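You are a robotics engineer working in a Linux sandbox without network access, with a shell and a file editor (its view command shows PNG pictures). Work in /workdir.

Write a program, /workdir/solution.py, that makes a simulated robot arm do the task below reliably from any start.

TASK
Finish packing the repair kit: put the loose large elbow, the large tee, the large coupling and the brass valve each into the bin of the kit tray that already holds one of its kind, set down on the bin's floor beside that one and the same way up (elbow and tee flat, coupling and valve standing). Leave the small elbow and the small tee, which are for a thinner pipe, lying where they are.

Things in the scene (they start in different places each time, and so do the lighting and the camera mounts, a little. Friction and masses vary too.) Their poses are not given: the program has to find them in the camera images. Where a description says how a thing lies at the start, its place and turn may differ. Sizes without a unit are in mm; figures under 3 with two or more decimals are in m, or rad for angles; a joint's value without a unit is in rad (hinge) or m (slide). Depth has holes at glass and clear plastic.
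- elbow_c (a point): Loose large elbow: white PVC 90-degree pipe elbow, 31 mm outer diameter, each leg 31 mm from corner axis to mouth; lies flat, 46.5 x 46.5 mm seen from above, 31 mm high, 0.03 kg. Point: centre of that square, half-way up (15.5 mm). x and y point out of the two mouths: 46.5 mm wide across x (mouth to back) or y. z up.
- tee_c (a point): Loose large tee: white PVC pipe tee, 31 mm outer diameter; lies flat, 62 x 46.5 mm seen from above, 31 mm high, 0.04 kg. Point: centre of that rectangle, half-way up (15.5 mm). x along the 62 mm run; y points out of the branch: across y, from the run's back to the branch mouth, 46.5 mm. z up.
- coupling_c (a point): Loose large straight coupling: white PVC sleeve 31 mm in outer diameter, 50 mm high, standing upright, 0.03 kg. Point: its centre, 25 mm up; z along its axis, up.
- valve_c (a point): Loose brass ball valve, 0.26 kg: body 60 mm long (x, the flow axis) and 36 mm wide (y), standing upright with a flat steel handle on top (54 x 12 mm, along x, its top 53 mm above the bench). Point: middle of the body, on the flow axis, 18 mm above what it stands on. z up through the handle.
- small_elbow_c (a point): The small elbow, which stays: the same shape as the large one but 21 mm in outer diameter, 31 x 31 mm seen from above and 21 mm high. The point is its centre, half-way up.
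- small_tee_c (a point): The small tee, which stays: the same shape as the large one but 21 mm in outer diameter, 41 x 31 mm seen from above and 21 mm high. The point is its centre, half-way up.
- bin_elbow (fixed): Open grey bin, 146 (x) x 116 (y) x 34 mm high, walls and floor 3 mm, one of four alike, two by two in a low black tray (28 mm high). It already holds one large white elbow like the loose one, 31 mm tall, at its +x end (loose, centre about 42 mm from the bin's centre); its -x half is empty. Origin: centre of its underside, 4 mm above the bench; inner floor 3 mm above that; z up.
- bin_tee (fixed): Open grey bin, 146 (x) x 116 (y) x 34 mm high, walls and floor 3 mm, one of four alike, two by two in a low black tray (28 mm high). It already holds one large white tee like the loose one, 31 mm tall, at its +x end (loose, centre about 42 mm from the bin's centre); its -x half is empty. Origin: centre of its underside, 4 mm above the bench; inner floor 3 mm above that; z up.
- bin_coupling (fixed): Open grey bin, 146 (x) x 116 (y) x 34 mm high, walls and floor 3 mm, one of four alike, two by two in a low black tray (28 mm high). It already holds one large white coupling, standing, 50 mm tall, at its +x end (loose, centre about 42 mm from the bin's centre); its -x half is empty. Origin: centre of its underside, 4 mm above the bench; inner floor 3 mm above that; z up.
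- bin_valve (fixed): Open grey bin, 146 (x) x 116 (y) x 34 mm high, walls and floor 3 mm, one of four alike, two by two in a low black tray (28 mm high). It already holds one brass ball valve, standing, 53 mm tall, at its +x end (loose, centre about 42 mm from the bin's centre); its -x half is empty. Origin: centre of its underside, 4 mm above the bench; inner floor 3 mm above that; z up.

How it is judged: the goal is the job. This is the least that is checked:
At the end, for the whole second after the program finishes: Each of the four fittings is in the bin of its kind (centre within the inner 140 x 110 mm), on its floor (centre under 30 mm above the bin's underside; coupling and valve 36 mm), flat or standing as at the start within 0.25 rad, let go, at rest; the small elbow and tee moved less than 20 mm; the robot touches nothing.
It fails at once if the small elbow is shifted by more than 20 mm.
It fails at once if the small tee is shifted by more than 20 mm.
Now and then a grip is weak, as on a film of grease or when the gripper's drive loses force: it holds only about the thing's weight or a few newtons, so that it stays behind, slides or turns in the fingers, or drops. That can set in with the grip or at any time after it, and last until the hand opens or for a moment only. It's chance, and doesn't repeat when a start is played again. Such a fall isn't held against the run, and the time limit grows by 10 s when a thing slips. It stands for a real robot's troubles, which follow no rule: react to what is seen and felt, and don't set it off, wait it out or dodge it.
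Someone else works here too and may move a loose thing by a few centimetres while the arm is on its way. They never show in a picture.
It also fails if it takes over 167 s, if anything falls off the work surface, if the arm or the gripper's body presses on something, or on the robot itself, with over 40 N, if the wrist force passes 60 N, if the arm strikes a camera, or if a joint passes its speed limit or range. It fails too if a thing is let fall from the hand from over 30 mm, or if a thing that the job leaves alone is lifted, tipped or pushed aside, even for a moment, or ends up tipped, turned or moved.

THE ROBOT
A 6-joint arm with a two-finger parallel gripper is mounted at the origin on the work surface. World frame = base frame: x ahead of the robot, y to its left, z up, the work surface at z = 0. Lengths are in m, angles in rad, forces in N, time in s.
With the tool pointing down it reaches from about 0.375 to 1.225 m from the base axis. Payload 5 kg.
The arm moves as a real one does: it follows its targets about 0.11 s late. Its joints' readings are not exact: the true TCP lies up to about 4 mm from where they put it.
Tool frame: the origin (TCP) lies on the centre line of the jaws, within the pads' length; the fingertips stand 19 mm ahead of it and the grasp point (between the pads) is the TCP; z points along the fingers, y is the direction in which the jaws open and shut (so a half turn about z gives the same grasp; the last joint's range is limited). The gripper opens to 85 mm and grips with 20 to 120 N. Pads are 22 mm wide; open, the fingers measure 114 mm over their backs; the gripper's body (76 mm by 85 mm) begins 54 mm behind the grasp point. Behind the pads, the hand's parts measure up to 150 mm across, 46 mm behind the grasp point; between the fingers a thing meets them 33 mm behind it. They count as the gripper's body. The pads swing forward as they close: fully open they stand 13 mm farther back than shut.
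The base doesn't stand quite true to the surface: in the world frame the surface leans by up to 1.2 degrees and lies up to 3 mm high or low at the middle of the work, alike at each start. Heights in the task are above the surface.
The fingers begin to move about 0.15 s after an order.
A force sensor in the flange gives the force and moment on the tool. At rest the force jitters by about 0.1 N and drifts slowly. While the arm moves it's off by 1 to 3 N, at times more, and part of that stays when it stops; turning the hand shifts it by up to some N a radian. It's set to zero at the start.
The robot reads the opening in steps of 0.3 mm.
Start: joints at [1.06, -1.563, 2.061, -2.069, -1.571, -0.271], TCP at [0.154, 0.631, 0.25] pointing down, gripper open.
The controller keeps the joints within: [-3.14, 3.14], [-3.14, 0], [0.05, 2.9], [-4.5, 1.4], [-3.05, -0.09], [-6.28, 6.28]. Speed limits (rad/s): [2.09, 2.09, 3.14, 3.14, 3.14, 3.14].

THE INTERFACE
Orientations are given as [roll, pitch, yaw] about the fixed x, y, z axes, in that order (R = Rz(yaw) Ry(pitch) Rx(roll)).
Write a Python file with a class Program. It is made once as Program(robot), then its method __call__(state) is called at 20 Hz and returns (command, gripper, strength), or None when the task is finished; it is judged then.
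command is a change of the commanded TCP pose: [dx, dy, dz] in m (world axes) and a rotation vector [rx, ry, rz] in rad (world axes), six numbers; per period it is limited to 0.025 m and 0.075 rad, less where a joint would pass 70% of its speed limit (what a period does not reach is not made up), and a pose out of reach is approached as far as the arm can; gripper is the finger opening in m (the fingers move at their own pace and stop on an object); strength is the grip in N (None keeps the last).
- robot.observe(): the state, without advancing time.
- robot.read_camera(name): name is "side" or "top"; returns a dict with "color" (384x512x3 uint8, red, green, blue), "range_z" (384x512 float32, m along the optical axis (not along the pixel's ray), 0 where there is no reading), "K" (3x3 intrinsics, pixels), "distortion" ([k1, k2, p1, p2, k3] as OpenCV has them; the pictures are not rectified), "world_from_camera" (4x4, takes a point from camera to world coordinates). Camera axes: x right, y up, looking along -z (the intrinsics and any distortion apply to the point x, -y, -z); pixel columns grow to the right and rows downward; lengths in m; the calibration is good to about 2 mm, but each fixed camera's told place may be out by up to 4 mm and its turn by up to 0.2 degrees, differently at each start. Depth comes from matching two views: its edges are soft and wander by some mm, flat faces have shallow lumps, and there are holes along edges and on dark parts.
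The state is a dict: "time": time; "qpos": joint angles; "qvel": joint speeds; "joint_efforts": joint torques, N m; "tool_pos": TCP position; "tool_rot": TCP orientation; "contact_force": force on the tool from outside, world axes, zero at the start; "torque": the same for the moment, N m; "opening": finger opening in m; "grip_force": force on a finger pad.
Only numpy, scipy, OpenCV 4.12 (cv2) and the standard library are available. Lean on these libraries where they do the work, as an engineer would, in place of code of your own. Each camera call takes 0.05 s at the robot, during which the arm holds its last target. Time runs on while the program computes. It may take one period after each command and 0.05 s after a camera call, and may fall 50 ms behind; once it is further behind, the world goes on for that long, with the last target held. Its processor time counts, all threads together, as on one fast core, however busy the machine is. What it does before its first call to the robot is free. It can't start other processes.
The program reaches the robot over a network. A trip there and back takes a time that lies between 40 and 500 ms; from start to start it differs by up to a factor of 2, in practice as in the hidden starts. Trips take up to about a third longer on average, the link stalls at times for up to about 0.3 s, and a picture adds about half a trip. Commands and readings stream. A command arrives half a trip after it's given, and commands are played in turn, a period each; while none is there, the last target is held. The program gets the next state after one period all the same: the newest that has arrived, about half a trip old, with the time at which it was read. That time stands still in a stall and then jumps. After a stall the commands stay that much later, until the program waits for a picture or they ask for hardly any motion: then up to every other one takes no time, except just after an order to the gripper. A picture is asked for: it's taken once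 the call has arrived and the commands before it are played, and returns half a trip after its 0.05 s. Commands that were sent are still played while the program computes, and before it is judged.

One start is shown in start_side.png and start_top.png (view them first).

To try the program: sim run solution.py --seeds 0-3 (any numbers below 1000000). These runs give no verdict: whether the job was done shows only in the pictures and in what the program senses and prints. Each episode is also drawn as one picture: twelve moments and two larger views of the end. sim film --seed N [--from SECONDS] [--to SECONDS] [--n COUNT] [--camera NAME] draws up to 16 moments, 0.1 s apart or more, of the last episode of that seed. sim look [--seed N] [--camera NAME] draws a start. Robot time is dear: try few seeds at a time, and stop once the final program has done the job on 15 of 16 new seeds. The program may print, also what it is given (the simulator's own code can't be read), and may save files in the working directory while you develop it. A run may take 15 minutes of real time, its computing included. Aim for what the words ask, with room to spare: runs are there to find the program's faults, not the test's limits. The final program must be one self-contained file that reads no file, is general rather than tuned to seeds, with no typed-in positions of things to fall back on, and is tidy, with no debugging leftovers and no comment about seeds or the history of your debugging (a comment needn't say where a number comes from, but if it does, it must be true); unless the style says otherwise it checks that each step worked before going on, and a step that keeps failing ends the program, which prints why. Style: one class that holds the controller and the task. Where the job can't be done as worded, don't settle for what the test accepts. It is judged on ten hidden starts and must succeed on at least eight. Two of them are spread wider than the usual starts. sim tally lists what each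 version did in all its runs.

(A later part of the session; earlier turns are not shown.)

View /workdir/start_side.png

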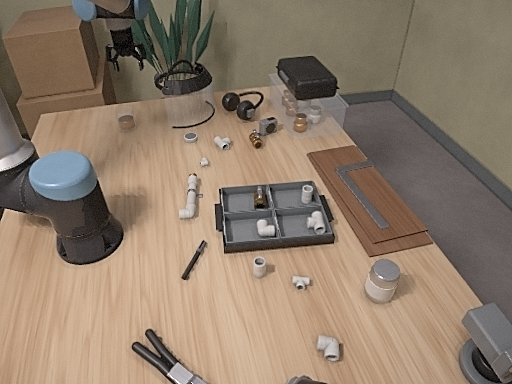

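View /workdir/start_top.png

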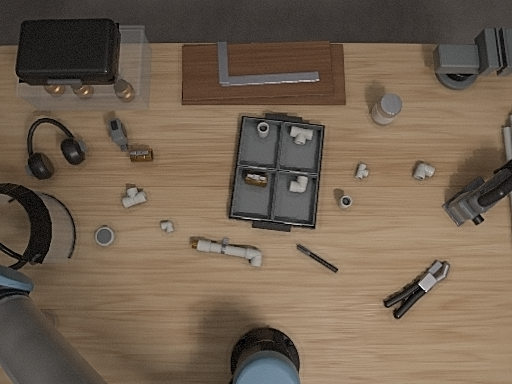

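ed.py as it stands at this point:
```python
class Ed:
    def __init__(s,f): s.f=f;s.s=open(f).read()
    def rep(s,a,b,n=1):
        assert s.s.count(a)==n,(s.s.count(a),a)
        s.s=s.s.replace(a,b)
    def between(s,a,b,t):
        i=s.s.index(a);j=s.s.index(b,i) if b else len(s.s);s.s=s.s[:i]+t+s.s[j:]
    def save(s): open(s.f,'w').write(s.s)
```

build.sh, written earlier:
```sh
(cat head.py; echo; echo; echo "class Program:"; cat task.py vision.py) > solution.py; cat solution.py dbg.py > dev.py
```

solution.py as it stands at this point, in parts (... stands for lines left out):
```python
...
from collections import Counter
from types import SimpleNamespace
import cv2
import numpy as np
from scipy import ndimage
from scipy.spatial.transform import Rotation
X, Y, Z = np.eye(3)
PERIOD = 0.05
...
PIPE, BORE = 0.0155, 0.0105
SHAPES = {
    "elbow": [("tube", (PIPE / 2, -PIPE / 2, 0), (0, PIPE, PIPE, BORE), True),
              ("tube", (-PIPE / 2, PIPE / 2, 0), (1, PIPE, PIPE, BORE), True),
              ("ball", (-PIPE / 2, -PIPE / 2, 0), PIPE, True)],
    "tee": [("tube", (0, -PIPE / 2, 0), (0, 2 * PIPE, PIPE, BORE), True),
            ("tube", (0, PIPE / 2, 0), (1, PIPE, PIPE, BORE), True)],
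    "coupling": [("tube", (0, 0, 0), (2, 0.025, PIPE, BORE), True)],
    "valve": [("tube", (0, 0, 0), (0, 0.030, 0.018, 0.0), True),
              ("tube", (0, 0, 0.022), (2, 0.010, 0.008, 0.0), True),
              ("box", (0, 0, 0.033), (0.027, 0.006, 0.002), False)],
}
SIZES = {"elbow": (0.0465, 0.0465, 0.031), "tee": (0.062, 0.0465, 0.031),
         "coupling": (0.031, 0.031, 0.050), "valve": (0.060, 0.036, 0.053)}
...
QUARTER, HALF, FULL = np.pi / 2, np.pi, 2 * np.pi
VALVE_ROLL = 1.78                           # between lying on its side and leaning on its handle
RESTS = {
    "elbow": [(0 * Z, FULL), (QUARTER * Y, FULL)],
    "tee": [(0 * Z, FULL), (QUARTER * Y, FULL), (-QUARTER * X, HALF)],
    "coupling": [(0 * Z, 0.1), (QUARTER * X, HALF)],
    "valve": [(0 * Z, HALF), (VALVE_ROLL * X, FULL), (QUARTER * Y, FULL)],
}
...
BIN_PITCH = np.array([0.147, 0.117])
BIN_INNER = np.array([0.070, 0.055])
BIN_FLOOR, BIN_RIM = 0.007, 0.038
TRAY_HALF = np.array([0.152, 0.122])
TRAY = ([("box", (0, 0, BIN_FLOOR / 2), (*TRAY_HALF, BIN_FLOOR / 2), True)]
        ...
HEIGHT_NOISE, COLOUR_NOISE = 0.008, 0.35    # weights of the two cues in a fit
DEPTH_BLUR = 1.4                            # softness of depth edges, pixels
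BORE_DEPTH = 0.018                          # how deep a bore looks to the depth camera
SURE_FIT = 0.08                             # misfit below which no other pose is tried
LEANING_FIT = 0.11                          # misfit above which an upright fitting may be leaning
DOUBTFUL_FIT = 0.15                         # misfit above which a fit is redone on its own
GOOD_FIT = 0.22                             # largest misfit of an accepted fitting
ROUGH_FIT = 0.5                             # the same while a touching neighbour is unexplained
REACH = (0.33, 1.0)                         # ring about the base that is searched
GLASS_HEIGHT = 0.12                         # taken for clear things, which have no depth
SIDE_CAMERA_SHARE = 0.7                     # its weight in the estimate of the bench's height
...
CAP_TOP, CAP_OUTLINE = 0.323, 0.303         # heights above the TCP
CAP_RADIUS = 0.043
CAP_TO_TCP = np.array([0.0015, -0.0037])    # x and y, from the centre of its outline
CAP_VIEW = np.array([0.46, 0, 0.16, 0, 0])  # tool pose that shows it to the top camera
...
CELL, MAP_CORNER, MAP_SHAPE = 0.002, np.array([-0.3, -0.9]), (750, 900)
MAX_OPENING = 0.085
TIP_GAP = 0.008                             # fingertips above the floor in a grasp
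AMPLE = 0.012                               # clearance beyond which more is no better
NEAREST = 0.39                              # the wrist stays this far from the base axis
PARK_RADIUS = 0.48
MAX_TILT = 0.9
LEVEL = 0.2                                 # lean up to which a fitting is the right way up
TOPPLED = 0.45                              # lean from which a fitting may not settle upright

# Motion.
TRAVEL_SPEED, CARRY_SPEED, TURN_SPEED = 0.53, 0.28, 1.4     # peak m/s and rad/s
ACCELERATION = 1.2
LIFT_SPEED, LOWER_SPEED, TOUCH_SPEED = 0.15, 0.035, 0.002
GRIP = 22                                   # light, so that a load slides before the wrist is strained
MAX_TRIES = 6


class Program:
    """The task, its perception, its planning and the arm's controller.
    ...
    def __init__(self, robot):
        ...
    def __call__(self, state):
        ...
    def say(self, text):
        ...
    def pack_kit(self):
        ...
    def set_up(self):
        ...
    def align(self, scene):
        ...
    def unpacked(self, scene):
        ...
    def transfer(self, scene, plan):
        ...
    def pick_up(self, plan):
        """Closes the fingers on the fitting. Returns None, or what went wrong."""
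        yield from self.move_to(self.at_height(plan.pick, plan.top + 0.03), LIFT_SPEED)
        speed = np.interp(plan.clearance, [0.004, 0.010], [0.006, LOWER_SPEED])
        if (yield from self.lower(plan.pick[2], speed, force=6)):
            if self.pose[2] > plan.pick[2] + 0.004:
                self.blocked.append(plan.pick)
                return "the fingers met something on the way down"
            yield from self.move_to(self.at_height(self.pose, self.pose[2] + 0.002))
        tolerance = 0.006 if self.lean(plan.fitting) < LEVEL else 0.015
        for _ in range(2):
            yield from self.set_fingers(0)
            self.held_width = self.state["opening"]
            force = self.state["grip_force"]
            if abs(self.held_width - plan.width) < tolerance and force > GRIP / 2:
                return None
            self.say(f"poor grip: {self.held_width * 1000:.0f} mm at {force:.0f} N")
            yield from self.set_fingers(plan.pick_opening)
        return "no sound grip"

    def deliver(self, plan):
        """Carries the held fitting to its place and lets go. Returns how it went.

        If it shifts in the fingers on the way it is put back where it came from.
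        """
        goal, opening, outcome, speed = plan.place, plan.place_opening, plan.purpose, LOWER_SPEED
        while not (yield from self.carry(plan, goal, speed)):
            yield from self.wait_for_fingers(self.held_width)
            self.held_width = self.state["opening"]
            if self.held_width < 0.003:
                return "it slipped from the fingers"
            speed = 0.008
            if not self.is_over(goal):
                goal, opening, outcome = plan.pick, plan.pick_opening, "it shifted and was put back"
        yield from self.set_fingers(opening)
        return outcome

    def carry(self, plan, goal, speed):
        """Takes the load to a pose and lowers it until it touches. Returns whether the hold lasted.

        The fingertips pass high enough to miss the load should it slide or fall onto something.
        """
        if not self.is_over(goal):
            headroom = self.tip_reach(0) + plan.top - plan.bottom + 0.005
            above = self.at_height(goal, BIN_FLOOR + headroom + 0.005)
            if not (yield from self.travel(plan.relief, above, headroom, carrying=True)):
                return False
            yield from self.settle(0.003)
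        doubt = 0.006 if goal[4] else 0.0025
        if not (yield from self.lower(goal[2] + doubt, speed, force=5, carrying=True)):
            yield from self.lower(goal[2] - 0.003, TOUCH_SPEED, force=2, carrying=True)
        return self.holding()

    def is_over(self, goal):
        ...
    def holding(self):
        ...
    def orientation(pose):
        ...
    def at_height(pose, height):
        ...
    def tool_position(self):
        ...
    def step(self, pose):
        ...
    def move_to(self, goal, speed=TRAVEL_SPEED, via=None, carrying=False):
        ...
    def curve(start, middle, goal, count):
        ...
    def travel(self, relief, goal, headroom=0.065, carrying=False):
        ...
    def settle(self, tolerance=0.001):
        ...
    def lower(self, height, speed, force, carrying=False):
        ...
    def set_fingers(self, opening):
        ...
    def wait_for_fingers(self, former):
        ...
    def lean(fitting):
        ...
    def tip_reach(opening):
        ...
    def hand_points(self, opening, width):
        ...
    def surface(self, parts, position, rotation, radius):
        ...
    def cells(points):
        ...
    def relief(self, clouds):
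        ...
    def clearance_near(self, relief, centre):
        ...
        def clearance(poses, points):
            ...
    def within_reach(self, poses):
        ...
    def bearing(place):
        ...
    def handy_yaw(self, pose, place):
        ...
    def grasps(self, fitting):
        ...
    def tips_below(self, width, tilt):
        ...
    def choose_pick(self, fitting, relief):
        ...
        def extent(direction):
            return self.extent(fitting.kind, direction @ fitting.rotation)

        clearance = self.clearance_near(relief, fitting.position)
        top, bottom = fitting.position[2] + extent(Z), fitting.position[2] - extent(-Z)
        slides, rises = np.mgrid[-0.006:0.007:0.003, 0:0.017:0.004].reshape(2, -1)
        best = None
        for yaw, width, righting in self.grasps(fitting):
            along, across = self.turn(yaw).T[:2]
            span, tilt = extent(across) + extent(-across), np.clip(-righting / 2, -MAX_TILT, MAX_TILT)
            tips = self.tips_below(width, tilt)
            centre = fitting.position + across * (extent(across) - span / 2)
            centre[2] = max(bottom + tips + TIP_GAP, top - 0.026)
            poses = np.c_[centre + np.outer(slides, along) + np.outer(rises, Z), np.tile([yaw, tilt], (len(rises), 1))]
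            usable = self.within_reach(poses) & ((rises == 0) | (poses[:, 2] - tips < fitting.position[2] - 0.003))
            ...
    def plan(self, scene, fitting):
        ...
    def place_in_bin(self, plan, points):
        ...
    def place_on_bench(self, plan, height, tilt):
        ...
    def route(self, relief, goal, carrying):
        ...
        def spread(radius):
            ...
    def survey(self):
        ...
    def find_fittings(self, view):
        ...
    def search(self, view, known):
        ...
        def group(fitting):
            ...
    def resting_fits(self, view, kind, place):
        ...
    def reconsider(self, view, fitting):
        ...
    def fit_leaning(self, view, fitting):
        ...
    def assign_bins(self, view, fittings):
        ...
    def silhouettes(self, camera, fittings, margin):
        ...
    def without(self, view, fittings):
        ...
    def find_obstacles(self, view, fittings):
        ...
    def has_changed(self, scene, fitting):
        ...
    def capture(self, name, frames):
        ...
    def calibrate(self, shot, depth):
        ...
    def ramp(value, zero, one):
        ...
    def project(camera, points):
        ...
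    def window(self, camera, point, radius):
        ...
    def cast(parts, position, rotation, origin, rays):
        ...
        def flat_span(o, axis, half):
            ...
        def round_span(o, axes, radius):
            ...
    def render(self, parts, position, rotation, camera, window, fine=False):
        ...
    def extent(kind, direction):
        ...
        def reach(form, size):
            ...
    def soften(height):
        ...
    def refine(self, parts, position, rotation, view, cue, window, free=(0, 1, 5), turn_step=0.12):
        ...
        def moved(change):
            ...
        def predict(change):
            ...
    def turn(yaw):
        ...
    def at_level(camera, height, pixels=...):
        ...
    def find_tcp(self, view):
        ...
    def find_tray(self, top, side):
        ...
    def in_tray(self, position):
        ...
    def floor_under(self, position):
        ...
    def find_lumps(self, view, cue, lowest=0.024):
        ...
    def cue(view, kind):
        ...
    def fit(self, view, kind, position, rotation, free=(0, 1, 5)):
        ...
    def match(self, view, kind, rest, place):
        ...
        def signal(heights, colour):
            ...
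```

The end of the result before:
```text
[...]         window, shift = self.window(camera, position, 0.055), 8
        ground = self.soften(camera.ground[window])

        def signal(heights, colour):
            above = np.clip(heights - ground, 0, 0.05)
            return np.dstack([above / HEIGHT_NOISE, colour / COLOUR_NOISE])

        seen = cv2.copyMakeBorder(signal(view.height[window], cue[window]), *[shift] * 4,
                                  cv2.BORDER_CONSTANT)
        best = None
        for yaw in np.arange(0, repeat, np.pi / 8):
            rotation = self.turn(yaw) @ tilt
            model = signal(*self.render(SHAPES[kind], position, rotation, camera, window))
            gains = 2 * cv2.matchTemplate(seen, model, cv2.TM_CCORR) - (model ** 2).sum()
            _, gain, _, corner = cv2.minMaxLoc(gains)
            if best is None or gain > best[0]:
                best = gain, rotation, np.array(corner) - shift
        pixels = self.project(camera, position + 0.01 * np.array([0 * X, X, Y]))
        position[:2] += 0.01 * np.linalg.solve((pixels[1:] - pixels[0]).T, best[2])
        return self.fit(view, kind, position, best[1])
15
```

```bash
cd /workdir; python3 - <<'E'
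from ed import Ed
e=Ed('task.py')
e.between("        doubt = 0.006 if goal[4]","        return self.holding()",'''        near = goal[2] + (0.006 if goal[4] else 0.0025)
        stopped = yield from self.lower(near, speed, force=5, carrying=True)
        if stopped and self.holding():
            # The force reading is rough at speed, so an early touch is confirmed before letting go.
            yield from self.move_to(self.at_height(self.pose, self.pose[2] + 0.003))
            yield from self.settle()
            stopped = yield from self.lower(near, CAREFUL_SPEED, force=3, carrying=True)
        if not stopped:
            yield from self.lower(goal[2] - 0.003, TOUCH_SPEED, force=2, carrying=True)
''')
e.rep("speed = 0.008\n","speed = CAREFUL_SPEED\n")
e.rep("[0.006, LOWER_SPEED]","[CAREFUL_SPEED, LOWER_SPEED]")
e.rep("""            poses = np.c_[centre + np.outer(slides, along) + np.outer(rises, Z), np.tile([yaw, tilt], (len(rises), 1))]
""","""            poses = np.tile([*centre, yaw, tilt], (len(rises), 1))
            poses[:, :3] += np.outer(slides, along) + np.outer(rises, Z)
""")
e.save()
e=Ed('head.py')
e.rep("LIFT_SPEED, LOWER_SPEED, TOUCH_SPEED = 0.15, 0.035, 0.002","LIFT_SPEED, LOWER_SPEED, CAREFUL_SPEED, TOUCH_SPEED = 0.15, 0.035, 0.006, 0.002")
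e.save()
E
sh build.sh; sed -n 278,560p solution.py
```

```bash
cd /workdir; sed -n 560,795p solution.py; awk 'length>116{print FNR": "length}' solution.py
```

```text

    def is_over(self, goal):
        return np.linalg.norm(self.pose[:2] - goal[:2]) < 0.002 and np.abs(self.pose[3:] - goal[3:]).max() < 0.05

    def holding(self):
        return abs(self.state["opening"] - self.held_width) < 0.004

    # ------------------------------------------------------------------ controller

    @staticmethod
    def orientation(pose):
        return Rotation.from_euler("xyz", np.stack(np.broadcast_arrays(np.pi, pose[..., 4], pose[..., 3]), -1))

    @staticmethod
    def at_height(pose, height):
        return np.array([*pose[:2], height, *pose[3:]])

    def tool_position(self):
        position = np.asarray(self.state["tool_pos"])
        return position - (self.plane @ [*position[:2], 1]) * Z + self.offset

    def step(self, pose):
        """The command that takes the commanded pose to a nearby one."""
        shift = pose[:3] - self.pose[:3]
        shift[2] += self.plane[:2] @ shift[:2]
        turn = self.orientation(pose) * self.orientation(self.pose).inv()
        self.pose = np.array(pose)
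        return np.r_[shift, turn.as_rotvec()]

    def move_to(self, goal, speed=TRAVEL_SPEED, via=None, carrying=False):
        """Moves smoothly, along a line or bending towards a via point.

        When carrying, it stops and returns False if the fitting is lost.
        """
        start = self.pose.copy()
        middle = (start + goal) / 2
        if via is not None:
            middle[:2] = via
        path = self.curve(start, middle, goal, 60)
        lengths = np.linalg.norm(np.diff(path[:, :3], axis=0), axis=1)
        along = np.r_[0, np.cumsum(lengths + 1e-9)]
        yaw, tilt = goal[3:] - start[3:]
        swing = self.bearing(goal) - self.bearing(start)
        duration = max(1.5 * along[-1] / speed, np.sqrt(6 * along[-1] / ACCELERATION),
                       1.5 * max(abs(yaw - swing), np.hypot(yaw, tilt)) / TURN_SPEED) + 0.8 * abs(tilt)
        phase, pace = 0.0, 1.0
        while phase < 1 and pace > 0:
            if carrying and (pace < 1 or not self.holding()):
                pace -= 0.2
            phase = min(phase + max(pace, 0) * PERIOD / duration, 1)
            distance = along[-1] * phase ** 2 * (3 - 2 * phase)
            yield self.step(np.array([np.interp(distance, along, column) for column in path.T]))
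        return pace == 1

    @staticmethod
    def curve(start, middle, goal, count):
        s = np.linspace(0, 1, count)[:, None]
        return (1 - s) ** 2 * start + 2 * s * (1 - s) * middle[..., None, :] + s ** 2 * goal

    def travel(self, relief, goal, headroom=0.065, carrying=False):
        """Goes up, across and down to a pose, with the TCP some headroom above all on the way."""
        via, height = self.route(relief, goal, carrying)
        height += headroom
        legs = [(self.at_height(self.pose, max(self.pose[2], height)), LIFT_SPEED, None),
                (self.at_height(goal, max(goal[2], height)), CARRY_SPEED if carrying else TRAVEL_SPEED, via),
                (goal, LIFT_SPEED, None)]
        for pose, speed, bend in legs:
            if not np.allclose(pose, self.pose) and not (yield from self.move_to(pose, speed, bend, carrying)):
                return False
        return True

    def settle(self, tolerance=0.001):
        """Waits for the arm to reach its commanded pose, and makes up for commands cut short."""
        for _ in range(5):
            deadline = self.state["time"] + 1.5
            while self.state["time"] < deadline:
                shift = self.pose[:3] - self.tool_position()
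                turn = self.orientation(self.pose) * Rotation.from_euler("xyz", self.state["tool_rot"]).inv()
                if np.linalg.norm(shift) < tolerance and turn.magnitude() < 20 * tolerance:
                    return
                yield np.zeros(6)
            if np.linalg.norm(self.state["contact_force"]) > 20:
                break
            yield np.r_[shift, turn.as_rotvec()]
        raise RuntimeError("the arm does not reach its target")

    def lower(self, height, speed, force, carrying=False):
        """Goes down to a height. Returns True if it stopped short, on contact or on losing its load."""
        unloaded = self.state["contact_force"][2]
        deadline = self.state["time"] + (self.pose[2] - height) / speed * 1.5 + 3
        while self.state["time"] < deadline:
            now = self.tool_position()[2]
            if carrying and not self.holding():
                yield self.step(self.at_height(self.pose, self.pose[2] + 0.012))
                return True
            if self.state["contact_force"][2] - unloaded > force:
                yield self.step(self.at_height(self.pose, min(now, self.pose[2] + 0.02)))
                return True
            if max(now, self.pose[2]) < height + 0.0004:
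                return False
            drop = np.clip(self.pose[2] - height, 0, speed * PERIOD) if self.stale < 2 else 0
            yield self.step(self.at_height(self.pose, self.pose[2] - drop))
        raise RuntimeError("the arm does not go down")

    def set_fingers(self, opening):
        self.opening = opening
        yield from self.wait_for_fingers(self.state["opening"])

    def wait_for_fingers(self, former):
        """Waits until the fingers have left their former opening and come to rest."""
        last, still_since = self.state["opening"], self.state["time"]
        while self.state["time"] < still_since + (0.2 if abs(last - former) > 0.002 else 2):
            yield np.zeros(6)
            if abs(self.state["opening"] - last) > 0.0005:
                last, still_since = self.state["opening"], self.state["time"]

    # ------------------------------------------------------------------ planning

    @staticmethod
    def lean(fitting):
        """Angle of a fitting from its proper way up; only the valve has a top and a bottom."""
        up = fitting.rotation[2, 2]
        return np.arccos(np.clip(up if fitting.kind == "valve" else abs(up), -1, 1))

    @staticmethod
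    def tip_reach(opening):
        """How far the fingertips stand ahead of the TCP."""
        return 0.019 - 0.013 * (opening / MAX_OPENING) ** 2.7

    def hand_points(self, opening, width):
        """Points on the hand's leading faces, in the tool frame, as it closes on a width."""
        half, tips = opening / 2, self.tip_reach(width)
        layers = [(tips, 0.011, half, half + 0.0145), (-0.015, 0.016, half, half + 0.022),
                  (-0.033, 0.020, 0, max(half + 0.030, 0.062)),
                  (-0.046, 0.020, 0, max(half + 0.033, 0.066)),
                  (-0.054, 0.038, 0, 0.043), (-0.130, 0.050, 0, 0.050)]
        return np.array([(x, side * y, z) for z, x_half, inner, outer in layers
                         for x in np.linspace(-x_half, x_half, 5)
                         for y in np.linspace(inner, outer, 4) for side in (-1, 1)])

    def surface(self, parts, position, rotation, radius):
        """Points on a shape as seen from straight above."""
        grid = np.dstack(np.mgrid[-radius:radius:CELL, -radius:radius:CELL])
        rays = np.dstack([grid, np.full(grid.shape[:2], -10)]).astype(np.float32)
        height, _ = self.cast(parts, position, rotation, position + 10 * Z, rays)
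        return np.dstack([grid + position[:2], height])[height > 0]

    @staticmethod
    def cells(points):
        index = np.round((points[..., :2] - MAP_CORNER) / CELL).astype(int)
        return tuple(np.moveaxis(np.clip(index, 0, np.array(MAP_SHAPE) - 1), -1, 0))

    def relief(self, clouds):
        """A map of the greatest height in each cell."""
        points = np.vstack(clouds).astype(np.float32)
        heights = np.zeros(MAP_SHAPE, np.float32)
        np.maximum.at(heights, self.cells(points), points[:, 2])
        return heights

    def clearance_near(self, relief, centre):
        """Returns a function: the least sideways gap between obstacles and points carried at poses."""
        level, levels, half = 0.003, 70, 110
        corner = np.array(self.cells(centre)) - half
        patch = np.pad(relief, half)[corner[0] + half:, corner[1] + half:][:2 * half, :2 * half]
        gaps = np.array([cv2.distanceTransform(np.uint8(patch <= max(k * level, BIN_FLOOR + 0.001)),
                                               cv2.DIST_L2, 3) for k in range(levels)]) * CELL

        def clearance(poses, points):
            world = points @ self.orientation(poses).as_matrix().transpose(0, 2, 1) + poses[:, None, :3]
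            i, j = (np.clip(index - c, 0, 2 * half - 1) for index, c in zip(self.cells(world), corner))
            k = np.clip((world[..., 2] - 0.003) // level, 0, levels - 1).astype(int)
            return gaps[k, i, j].min(axis=1)

        return clearance

    def within_reach(self, poses):
        wrist = poses[:, :3] - 0.28 * self.orientation(poses).apply(Z)
        return np.hypot(wrist[:, 0], wrist[:, 1]) > NEAREST - 0.03 * (poses[:, 4] == 0)

    @staticmethod
    def bearing(place):
        return np.arctan2(place[1], place[0])

    def handy_yaw(self, pose, place):
        """A yaw at a place that takes little turning from a pose and does not wind up the wrist."""
        unwound = self.park[3] + self.bearing(place) - self.bearing(self.park)
        yaw = pose[3] + (self.bearing(place) - self.bearing(pose)) / 2
        return np.clip(yaw, unwound - HALF, unwound + HALF)

    def grasps(self, fitting):
        """Yields (yaw of the tool, width gripped, tilt about the jaw axis that rights the fitting)."""
        up = fitting.rotation[:, 2]
        toppled, reversible = self.lean(fitting) > TOPPLED, fitting.kind != "valve"
        if fitting.kind != "coupling":
            jaws = list(zip(fitting.rotation.T[:2 + reversible], SIZES[fitting.kind]))
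        elif toppled:
            jaws = [(np.cross(up, Z), 2 * PIPE), (up, SIZES["coupling"][2])]
        else:
            jaws = [(self.turn(yaw)[:, 0], 2 * PIPE) for yaw in np.arange(0, HALF, HALF / 12)]
        handy = self.handy_yaw(self.pose, fitting.position)
        for axis, width in jaws:
            if abs(axis[2]) < 0.62:
                yaw = self.bearing(axis) - QUARTER
                yaw -= HALF * np.round((yaw - handy) / HALF)
                yield yaw, width, 0
                if toppled and abs(axis @ up) < 0.1 and abs(axis[2]) < 0.25:
                    for end in (up, -up)[:1 + reversible]:
                        righting = -np.arctan2(end @ self.turn(yaw)[:, 0], end[2])
                        if abs(righting) < 2 * MAX_TILT + 0.3:
                            yield yaw, width, righting

    def tips_below(self, width, tilt):
        """How far the lowest corner of the pads lies below the TCP."""
        return self.tip_reach(width) * np.cos(tilt) + 0.011 * abs(np.sin(tilt))

    def choose_pick(self, fitting, relief):
        """The grasp with the most room on both sides of the fingers, or None if none has any."""
        def extent(direction):
            return self.extent(fitting.kind, direction @ fitting.rotation)

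        clearance = self.clearance_near(relief, fitting.position)
        top, bottom = fitting.position[2] + extent(Z), fitting.position[2] - extent(-Z)
        slides, rises = np.mgrid[-0.006:0.007:0.003, 0:0.017:0.004].reshape(2, -1)
        best = None
        for yaw, width, righting in self.grasps(fitting):
            along, across = self.turn(yaw).T[:2]
            span, tilt = extent(across) + extent(-across), np.clip(-righting / 2, -MAX_TILT, MAX_TILT)
            tips = self.tips_below(width, tilt)
            centre = fitting.position + across * (extent(across) - span / 2)
            centre[2] = max(bottom + tips + TIP_GAP, top - 0.026)
            poses = np.tile([*centre, yaw, tilt], (len(rises), 1))
            poses[:, :3] += np.outer(slides, along) + np.outer(rises, Z)
            usable = self.within_reach(poses) & ((rises == 0) | (poses[:, 2] - tips < fitting.position[2] - 0.003))
            merit = (0.008 * (righting != 0) - 0.7 * (np.abs(slides) + rises) - 0.5 * abs(span - width)
                     - 0.2 * (width - min(SIZES[fitting.kind][:2])))
            for old in self.blocked:
                alike = abs(np.sin(old[3] - yaw)) < 0.3 and abs(abs(old[4]) - abs(tilt)) < 0.3
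                merit -= 0.01 * alike * (np.linalg.norm(poses[:, :3] - old[:3], axis=1) < 0.006)
            for opening in np.arange(span + 0.008, min(span + 0.032, MAX_OPENING), 0.003):
                room = np.minimum((opening - span) / 2, clearance(poses, self.hand_points(opening, width)))
                scores = np.where(usable & (room > 0), np.minimum(room, AMPLE) + 0.1 * room + merit, -1)
                i = np.argmax(scores)
                if scores[i] > (best.score if best else -1):
                    best = SimpleNamespace(fitting=fitting, relief=relief, top=top, bottom=bottom, pick=poses[i],
                                           width=width, pick_opening=opening, righting=righting,
                                           clearance=room[i], score=scores[i])
        return best

    def plan(self, scene, fitting):
        """A pick and a place for a fitting, or None if there is no room.

        An upright fitting goes to its bin. A toppled one is stood up on a free part of the bench,
        or first only taken there if the hand cannot tilt where it lies.
        """
        others = [other.points for other in scene.fittings if other is not fitting]
        plan = self.choose_pick(fitting, self.relief([scene.obstacles, *others]))
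        if plan is None:
            return None
        pick = plan.pick
        plan.place_opening = min(plan.width + 0.012, MAX_OPENING)
        if self.lean(fitting) <= TOPPLED:
            footprint = fitting.points[::3] * [1, 1, 0] + (plan.bottom + 0.006) * Z
            load = self.orientation(pick).inv().apply(footprint - pick[:3])
            plan.place = self.place_in_bin(plan, np.vstack([self.hand_points(plan.place_opening, plan.width), load]))
            plan.purpose = "set down in its bin"
        elif plan.righting:
            tilt = np.clip(pick[4] + plan.righting, -MAX_TILT, MAX_TILT)
            grip = self.turn(pick[3]).T @ (pick[:3] - fitting.position)
            height = self.extent(fitting.kind, -Z) + Rotation.from_rotvec((tilt - pick[4]) * Y).apply(grip)[2]
            plan.place = self.place_on_bench(plan, max(height, self.tips_below(plan.width, tilt) + 0.005), tilt)
            plan.purpose = "stood up on the bench"
        else:
            plan.place = self.place_on_bench(plan, pick[2] - plan.bottom, 0)
            plan.purpose = "taken to a free part of the bench"
        return None if plan.place is None else plan

    def place_in_bin(self, plan, points):
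        """The pose in the empty half of the bin with the most room for the hand and its load."""
        centre = self.bins[plan.fitting.kind]
        side = np.sign(centre[0] - self.residents[plan.fitting.kind][0])
        options = np.mgrid[0.014:0.042:0.003, -0.012:0.013:0.006, -QUARTER:QUARTER:np.pi / 12].reshape(3, -1).T
        local = np.c_[centre + options[:, :2] * [side, 1], np.zeros(len(options))]
        yaws = np.arctan2(self.tray.rotation[1, 0], self.tray.rotation[0, 0]) + options[:, 2]
```

```text
        yaws = np.arctan2(self.tray.rotation[1, 0], self.tray.rotation[0, 0]) + options[:, 2]
        yaws -= HALF * np.round((yaws - self.handy_yaw(plan.pick, self.tray.position)) / HALF)
        poses = np.c_[self.tray.position + local @ self.tray.rotation.T, yaws, np.zeros(len(yaws))]
        poses[:, 2] = plan.pick[2] - plan.bottom + BIN_FLOOR
        room = self.clearance_near(plan.relief, poses[:, :3].mean(axis=0))(poses, points)
        off_centre = np.hypot(options[:, 0] - 0.027, options[:, 1])
        best = np.argmax(np.minimum(room, 0.016) - 0.1 * off_centre - 0.007 * np.abs(options[:, 2]))
        return poses[best] if room[best] >= 0.003 else None

    def place_on_bench(self, plan, height, tilt):
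        """A pose on the nearest roomy part of the bench, with the jaws in line with the base."""
        room = cv2.distanceTransform(np.uint8(plan.relief == 0), cv2.DIST_L2, 3)[::4, ::4] * CELL
        places = np.moveaxis(np.indices(room.shape), 0, -1) * 4 * CELL + MAP_CORNER
        radius, bearing = np.linalg.norm(places, axis=2), np.arctan2(places[..., 1], places[..., 0])
        usable = (radius > NEAREST + 0.04) & (radius < 0.75) & (np.abs(bearing) < 0.9) & (room > 0.05)
        places, bearing, room = places[usable], bearing[usable], room[usable]
        merit = np.minimum(room, 0.09) - 0.1 * np.linalg.norm(places - plan.pick[:2], axis=1)
        hand = self.hand_points(plan.place_opening, plan.width)
        for index in np.argsort(-merit)[:200:20]:
            yaws = bearing[index] + QUARTER + np.array([0, 0.4, -0.4])
            yaws -= HALF * np.round((yaws - self.handy_yaw(plan.pick, places[index])) / HALF)
            poses = np.array([[*places[index], height, yaw, tilt] for yaw in yaws])
            good = self.within_reach(poses) & (self.clearance_near(plan.relief, places[index])(poses, hand) > AMPLE)
            if good.any():
                return poses[np.argmax(good)]
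        return None

    def route(self, relief, goal, carrying):
        """Returns a via point and the height that clears everything on the way to a goal.

        A load is kept low and, where that is cheap, away from things it could fall on.
        """
        def spread(radius):
            size = 2 * round(radius / CELL / 4) + 1
            return cv2.dilate(coarse, cv2.getStructuringElement(cv2.MORPH_ELLIPSE, (size, size)))

        coarse = cv2.dilate(relief, np.ones((5, 5)))[::4, ::4]
        below = spread(0.045)
        needed = np.maximum(below, spread(0.09) - 0.025)
        start, goal = self.pose[:2], goal[:2]
        vias = (start + goal) / 2 + np.mgrid[-0.4:0.41:0.05, -0.3:0.31:0.05].reshape(2, -1).T
        paths = self.curve(start, vias, goal, 40)
        index = tuple(i // 4 for i in self.cells(paths))
        lengths = np.linalg.norm(np.diff(paths, axis=1), axis=2)
        heights = needed[index].max(axis=1)
        exposed = (lengths * (below[index][:, 1:] > BIN_FLOOR + 0.001)).sum(axis=1)
        limit = min(NEAREST + 0.02, np.hypot(*start), np.hypot(*goal))
        too_near = np.maximum(limit - np.linalg.norm(paths, axis=2).min(axis=1), 0)
        bend = np.linalg.norm(vias - (start + goal) / 2, axis=1)
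        best = np.argmin(lengths.sum(axis=1) + 0.2 * bend + 3 * heights + 2 * carrying * exposed + 100 * too_near)
        return vias[best], float(heights[best])

    # ------------------------------------------------------------------ scene

    def survey(self):
        """Looks from the parked pose: finds the large fittings and maps everything else."""
        side, top = self.capture("side", 2), self.capture("top", 3)
        fittings = self.find_fittings(top)
        for fitting in fittings:
            if not self.floor_under(fitting.position):
                second = self.fit(side, fitting.kind, fitting.position, fitting.rotation)
                if second.misfit < 0.1 and np.linalg.norm(second.position - fitting.position) < 0.01:
                    fitting.position += 0.4 * (second.position - fitting.position)
            fitting.points = self.surface(SHAPES[fitting.kind], fitting.position, fitting.rotation, 0.05)
        if not self.bins:
            self.assign_bins(top, fittings)
        self.known = fittings if self.bins else []
        obstacles = self.find_obstacles(top, fittings)
        return SimpleNamespace(side=side, fittings=fittings, obstacles=obstacles,
                               relief=self.relief([obstacles, *(fitting.points for fitting in fittings)]))

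    def find_fittings(self, view):
        """Confirms the known fittings, seeks the rest, and sorts out those that touch each other."""
        fittings = []
        for old in self.known:
            new = self.fit(view, old.kind, old.position, old.rotation)
            if new.misfit > DOUBTFUL_FIT:
                new = self.fit(view, old.kind, old.position, old.rotation, free=())
            if new.misfit < ROUGH_FIT:
                fittings.append(new)
        confirmed = len(fittings)
        while len(fittings) < 2 * len(SHAPES):
            found = self.search(self.without(view, fittings), fittings)
            if not found:
                break
            fittings += found
        for index, fitting in enumerate(fittings):
            if fitting.misfit > (DOUBTFUL_FIT if index < confirmed else LEANING_FIT):
                alone = self.without(view, fittings[:index] + fittings[index + 1:])
                fittings[index] = self.reconsider(alone, fitting)
        return [fitting for fitting in fittings if fitting.misfit < GOOD_FIT]

    def search(self, view, known):
        """The best fits to the lumps in a view, up to two of each kind along with the known ones.

        Until the bins are named, one of each kind is sought in the tray and one on the bench.
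        """
        def group(fitting):
            return fitting.kind if self.bins else (fitting.kind, self.floor_under(fitting.position))

        wanted = [kind for kind in SHAPES if sum(fitting.kind == kind for fitting in known) < 2]
        fits = []
        for kind in wanted:
            for lump in self.find_lumps(view, self.cue(view, kind)):
                if all(np.linalg.norm(lump - other) > 0.015 for other in self.clutter):
                    fits.append(self.resting_fits(view, kind, lump)[0])
        found, counts = [], Counter(map(group, known))
        for fit in sorted(fits, key=lambda fit: fit.misfit):
            apart = all(np.linalg.norm(fit.position - other.position) > 0.025 for other in known + found)
            limit = DOUBTFUL_FIT if found else ROUGH_FIT
            if fit.misfit < limit and apart and counts[group(fit)] < (2 if self.bins else 1):
                counts[group(fit)] += 1
                found.append(fit)
        return found

    def resting_fits(self, view, kind, place):
        """Fits of a kind at a place, best first. Once things have been handled it may be toppled."""
        fits = [self.match(view, kind, RESTS[kind][0], place)]
        if self.bins and fits[0].misfit > SURE_FIT:
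            fits += [self.match(view, kind, rest, place) for rest in RESTS[kind][1:]]
        return sorted(fits, key=lambda fit: fit.misfit)

    def reconsider(self, view, fitting):
        """Redoes a poor fit, allowing that the fitting leans on something."""
        fits = self.resting_fits(view, fitting.kind, fitting.position)
        best = fits[0]
        if not self.bins or best.misfit < LEANING_FIT:
            return best
        fits += [self.match(view, best.kind, (QUARTER / 2 * axis, FULL), best.position) for axis in (X, -X, Y, -Y)]
        leaning = min((self.fit_leaning(view, fit) for fit in fits), key=lambda fit: fit.misfit)
        return leaning if leaning.misfit < (0.8 if self.lean(best) > TOPPLED else 0.6) * best.misfit else best

    def fit_leaning(self, view, fitting):
        """Frees a fit to tilt and to rise, but not to sink into what it lies on."""
        free = self.fit(view, fitting.kind, fitting.position, fitting.rotation, range(6))
        lowest = self.floor_under(free.position) + self.extent(free.kind, -free.rotation[2])
        free.position[2] = max(free.position[2], lowest)
        return self.fit(view, free.kind, free.position, free.rotation)

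    def assign_bins(self, view, fittings):
        """Names each bin after the fitting that it holds, and notes the lumps that are clutter."""
        residents = {fitting.kind: self.in_tray(fitting.position) for fitting in fittings
                     if self.floor_under(fitting.position)}
        corners = {tuple(np.sign(place)) for place in residents.values()}
        if len(fittings) == 2 * len(SHAPES) and len(corners) == len(SHAPES):
            self.residents = residents
            self.bins = {kind: np.sign(place) * BIN_PITCH / 2 for kind, place in residents.items()}
            rest = self.without(view, fittings)
            self.clutter = [lump for cue in (rest.white, rest.brass) for lump in self.find_lumps(rest, cue, 0.012)
                            if not self.floor_under(lump)]

    def silhouettes(self, camera, fittings, margin):
        """The pixels that the fittings cover, widened by a margin."""
        covered = np.zeros(camera.tray.shape, bool)
        for fitting in fittings:
            window = self.window(camera, fitting.position, 0.05)
            covered[window] |= self.cast(SHAPES[fitting.kind], fitting.position, fitting.rotation,
                                         camera.origin, camera.rays[window])[0] > 0
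        return ndimage.binary_dilation(covered, iterations=margin)

    def without(self, view, fittings):
        """The view with some fittings blanked out."""
        keep = ~self.silhouettes(view.camera, fittings, 2)
        return SimpleNamespace(camera=view.camera, valid=view.valid & keep, white=view.white * keep,
                               brass=view.brass * keep, height=np.where(keep, view.height, view.camera.ground))

    def find_obstacles(self, view, fittings):
        """Points on all that stands on the bench, apart from the given fittings and the arm."""
        camera = view.camera
        height = cv2.medianBlur(view.height, 3)
        known = self.silhouettes(camera, fittings, 4) & (height < 0.075)
        from_hand = np.linalg.norm(self.at_level(camera, height)[..., :2] - self.pose[:2], axis=2)
        arm = cv2.dilate(np.uint8(height > np.where(from_hand < 0.1, 0.14, 0.28)), np.ones((13, 13))) > 0
        ground = cv2.dilate(camera.ground, np.ones((7, 7)))
        solid = view.valid & (height > ground + 0.007) & ~known & ~arm
        glass = cv2.morphologyEx(np.uint8(~view.valid), cv2.MORPH_OPEN, np.ones((7, 7))) > 0
        return np.vstack([self.at_level(camera, height[solid], solid),
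                          self.at_level(camera, GLASS_HEIGHT, glass & ~arm),
                          self.surface(TRAY, self.tray.position, self.tray.rotation, 0.21)])

    def has_changed(self, scene, fitting):
        """Whether the side camera, looking under the hand, sees a change around the fitting."""
        before, after = scene.side, self.capture("side", 2)
        tall = np.maximum(before.height, after.height) > max(0.07, fitting.points[:, 2].max() + 0.015)
        usable = before.valid & after.valid & ~ndimage.binary_dilation(tall, iterations=3)
        window = self.window(after.camera, fitting.position, 0.09)
        wander = np.ones((3, 3))
        expected = np.clip(after.height, cv2.erode(before.height, wander), cv2.dilate(before.height, wander))
        change = cv2.GaussianBlur(((after.height - expected) * usable)[window], (0, 0), 2)
        before.valid = after.valid = usable
        old, new = (self.fit(view, fitting.kind, fitting.position, fitting.rotation) for view in (before, after))
        shift = np.linalg.norm(new.position - old.position)
        return np.abs(change).max() > 0.010 or shift > 0.007

    # ------------------------------------------------------------------ pictures

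    def capture(self, name, frames):
        """Averages some frames into a view: heights above the bench and colour cues."""
        shots = [self.robot.read_camera(name) for _ in range(frames)]
        depths = np.array([shot["range_z"] for shot in shots])
        counts = (depths > 0).sum(axis=0)
        depth = (depths.sum(axis=0) / np.maximum(counts, 1)).astype(np.float32)
        valid = counts > 0
        if name not in self.cameras:
            self.cameras[name] = self.calibrate(shots[0], depth)
        camera = self.cameras[name]
        depth = np.where(valid, depth, cv2.medianBlur(depth, 5))
        height = np.where(depth > 0, camera.origin[2] + camera.rays[..., 2] * depth, 0).astype(np.float32)

        colour = np.mean([shot["color"] for shot in shots], axis=0, dtype=np.float32)
        warmth = np.log((colour[..., 0] + 8) / (colour[..., 2] + 8))
        light = colour.mean(axis=2)
        bench = camera.bench & (np.abs(height) < 0.005)
        blue = warmth < -0.14
        warmth -= np.median(warmth[bench])
        grey = self.ramp(warmth, -0.05, -0.23)
        threshold = np.full_like(light, 0.5 * np.median(light[bench]))
        if camera.tray.any():
            threshold[camera.tray] = 1.2 * np.percentile(light[camera.tray], 70)
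        white = grey * self.ramp(light / threshold, 0.85, 1.15)
        brass = self.ramp(warmth + 0.15 * camera.tray, 0.05, 0.35) * self.ramp(light, 15, 35)
        brass *= self.ramp(height, 0.004, 0.012)
        return SimpleNamespace(camera=camera, height=height, valid=depth > 0,
                               blue=blue, grey=grey, white=cv2.GaussianBlur(white, (0, 0), 0.6),
                               brass=cv2.GaussianBlur(brass, (0, 0), 0.6))

    def calibrate(self, shot, depth):
        """Fits the bench's plane and expresses the camera's rays in the bench frame."""
        K, lens = np.asarray(shot["K"], float), np.asarray(shot["distortion"], float)
        pose = np.asarray(shot["world_from_camera"], float)
        pixels = np.dstack(np.mgrid[:depth.shape[0], :depth.shape[1]][::-1]).astype(np.float32)
        flat = cv2.undistortPoints(pixels.reshape(-1, 1, 2), K, lens).reshape(pixels.shape)
        axes = pose[:3, :3] * [1, -1, -1]
        rays = np.dstack([flat, np.ones(depth.shape)]) @ axes.T
        points = pose[:3, 3] + rays * depth[..., None]
        bench = ((depth > 0) & (np.abs(points[..., 2]) < 0.03) & (points[..., 0] > 0.15)
541: 117
```

```bash
cd /workdir; python3 - <<'E'
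from ed import Ed
e=Ed('task.py')
e.rep("        yield from self.set_fingers(opening)\n        return outcome","        yield from self.set_fingers(np.clip(self.held_width + 0.008, opening, MAX_OPENING))\n        return outcome")
e.rep("""            plan.place = self.place_in_bin(plan, np.vstack([self.hand_points(plan.place_opening, plan.width), load]))
""","""            hand = self.hand_points(plan.place_opening, plan.width)
            plan.place = self.place_in_bin(plan, np.vstack([hand, load]))
""")
e.rep("stops and returns False if the fitting is lost.","stops and returns False if the fitting is lost or shifts.")
e.save()
E
sh build.sh; sim run solution.py --seeds 100-107 | tee f1.txt
```

```text
seed 100: ran (103.47 s, 3.07 s of it while the program computed)
  peaks (forces smoothed over 0.04 s; joint_speed as a share of its limit): {'wrist_N': 15.35, 'joint_speed': 0.58}
  printed:
    [ 27.6 s] coupling: set down in its bin
    [ 50.1 s] valve: set down in its bin
    [ 73.2 s] tee: set down in its bin
    [ 96.7 s] elbow: set down in its bin
    [ 99.4 s] all four fittings are in their bins
seed 101: ran (93.92 s, 2.69 s of it while the program computed)
  peaks (forces smoothed over 0.04 s; joint_speed as a share of its limit): {'wrist_N': 31.98, 'joint_speed': 0.59}
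  printed:
    [ 23.8 s] tee: set down in its bin
    [ 44.6 s] elbow: set down in its bin
    [ 66.5 s] valve: set down in its bin
    [ 88.2 s] coupling: set down in its bin
    [ 90.6 s] all four fittings are in their bins
seed 102: ran (106.12 s, 3.19 s of it while the program computed)
  peaks (forces smoothed over 0.04 s; joint_speed as a share of its limit): {'wrist_N': 13.87, 'joint_speed': 0.58}; upsets: ['elbow was moved 26 mm at 55.5 s']
  printed:
    [ 27.9 s] valve: set down in its bin
    [ 48.8 s] coupling: set down in its bin
    [ 57.9 s] elbow: it or a neighbour was moved
    [ 79.2 s] tee: set down in its bin
    [100.1 s] elbow: set down in its bin
    [102.9 s] all four fittings are in their bins
seed 103: ran (112.14 s, 3.65 s of it while the program computed)
  peaks (forces smoothed over 0.04 s; joint_speed as a share of its limit): {'wrist_N': 47.37, 'joint_speed': 0.58}; upsets: ['elbow was moved 18 mm at 6.8 s']
  printed:
    [ 27.3 s] valve: it shifted and was put back
    [ 39.0 s] poor grip: 46 mm at 4 N
    [ 48.0 s] tee: set down in its bin
    [ 67.2 s] coupling: set down in its bin
    [ 86.3 s] elbow: set down in its bin
    [107.3 s] valve: set down in its bin
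    [109.1 s] all four fittings are in their bins
seed 104: ran (100.24 s, 3.13 s of it while the program computed)
  peaks (forces smoothed over 0.04 s; joint_speed as a share of its limit): {'wrist_N': 16.49, 'joint_speed': 0.58}
  printed:
    [ 25.2 s] tee: set down in its bin
    [ 40.1 s] poor grip: 36 mm at 5 N
    [ 50.3 s] valve: set down in its bin
    [ 72.8 s] coupling: set down in its bin
    [ 94.4 s] elbow: set down in its bin
    [ 96.3 s] all four fittings are in their bins
seed 105: ran (91.94 s, 3.37 s of it while the program computed)
  peaks (forces smoothed over 0.04 s; joint_speed as a share of its limit): {'wrist_N': 15.51, 'joint_speed': 0.58}; upsets: ['elbow was moved 29 mm at 7.5 s']
  printed:
    [ 24.6 s] tee: set down in its bin
    [ 47.5 s] coupling: set down in its bin
    [ 65.5 s] elbow: set down in its bin
    [ 86.5 s] valve: set down in its bin
    [ 88.7 s] all four fittings are in their bins
seed 106: ran (98.89 s, 3.04 s of it while the program computed)
  peaks (forces smoothed over 0.04 s; joint_speed as a share of its limit): {'wrist_N': 13.84, 'joint_speed': 0.58}
  printed:
    [ 26.3 s] tee: set down in its bin
    [ 48.6 s] valve: set down in its bin
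    [ 71.4 s] coupling: set down in its bin
    [ 92.0 s] elbow: set down in its bin
    [ 94.9 s] all four fittings are in their bins
seed 107: ran (95.73 s, 3.25 s of it while the program computed)
  peaks (forces smoothed over 0.04 s; joint_speed as a share of its limit): {'wrist_N': 8.86, 'joint_speed': 0.58}
  printed:
    [ 26.3 s] tee: set down in its bin
    [ 47.8 s] coupling: set down in its bin
    [ 69.5 s] valve: set down in its bin
    [ 90.2 s] elbow: set down in its bin
    [ 92.3 s] all four fittings are in their bins
seed 100 drawn, picture: /workdir/pics/film_54_100.png
seed 101 drawn, picture: /workdir/pics/film_54_101.png
seed 102 drawn, picture: /workdir/pics/film_54_102.png
seed 103 drawn, picture: /workdir/pics/film_54_103.png
seed 104 drawn, picture: /workdir/pics/film_54_104.png
seed 105 drawn, picture: /workdir/pics/film_54_105.png
seed 106 drawn, picture: /workdir/pics/film_54_106.png
seed 107 drawn, picture: /workdir/pics/film_54_107.png
8 run
```

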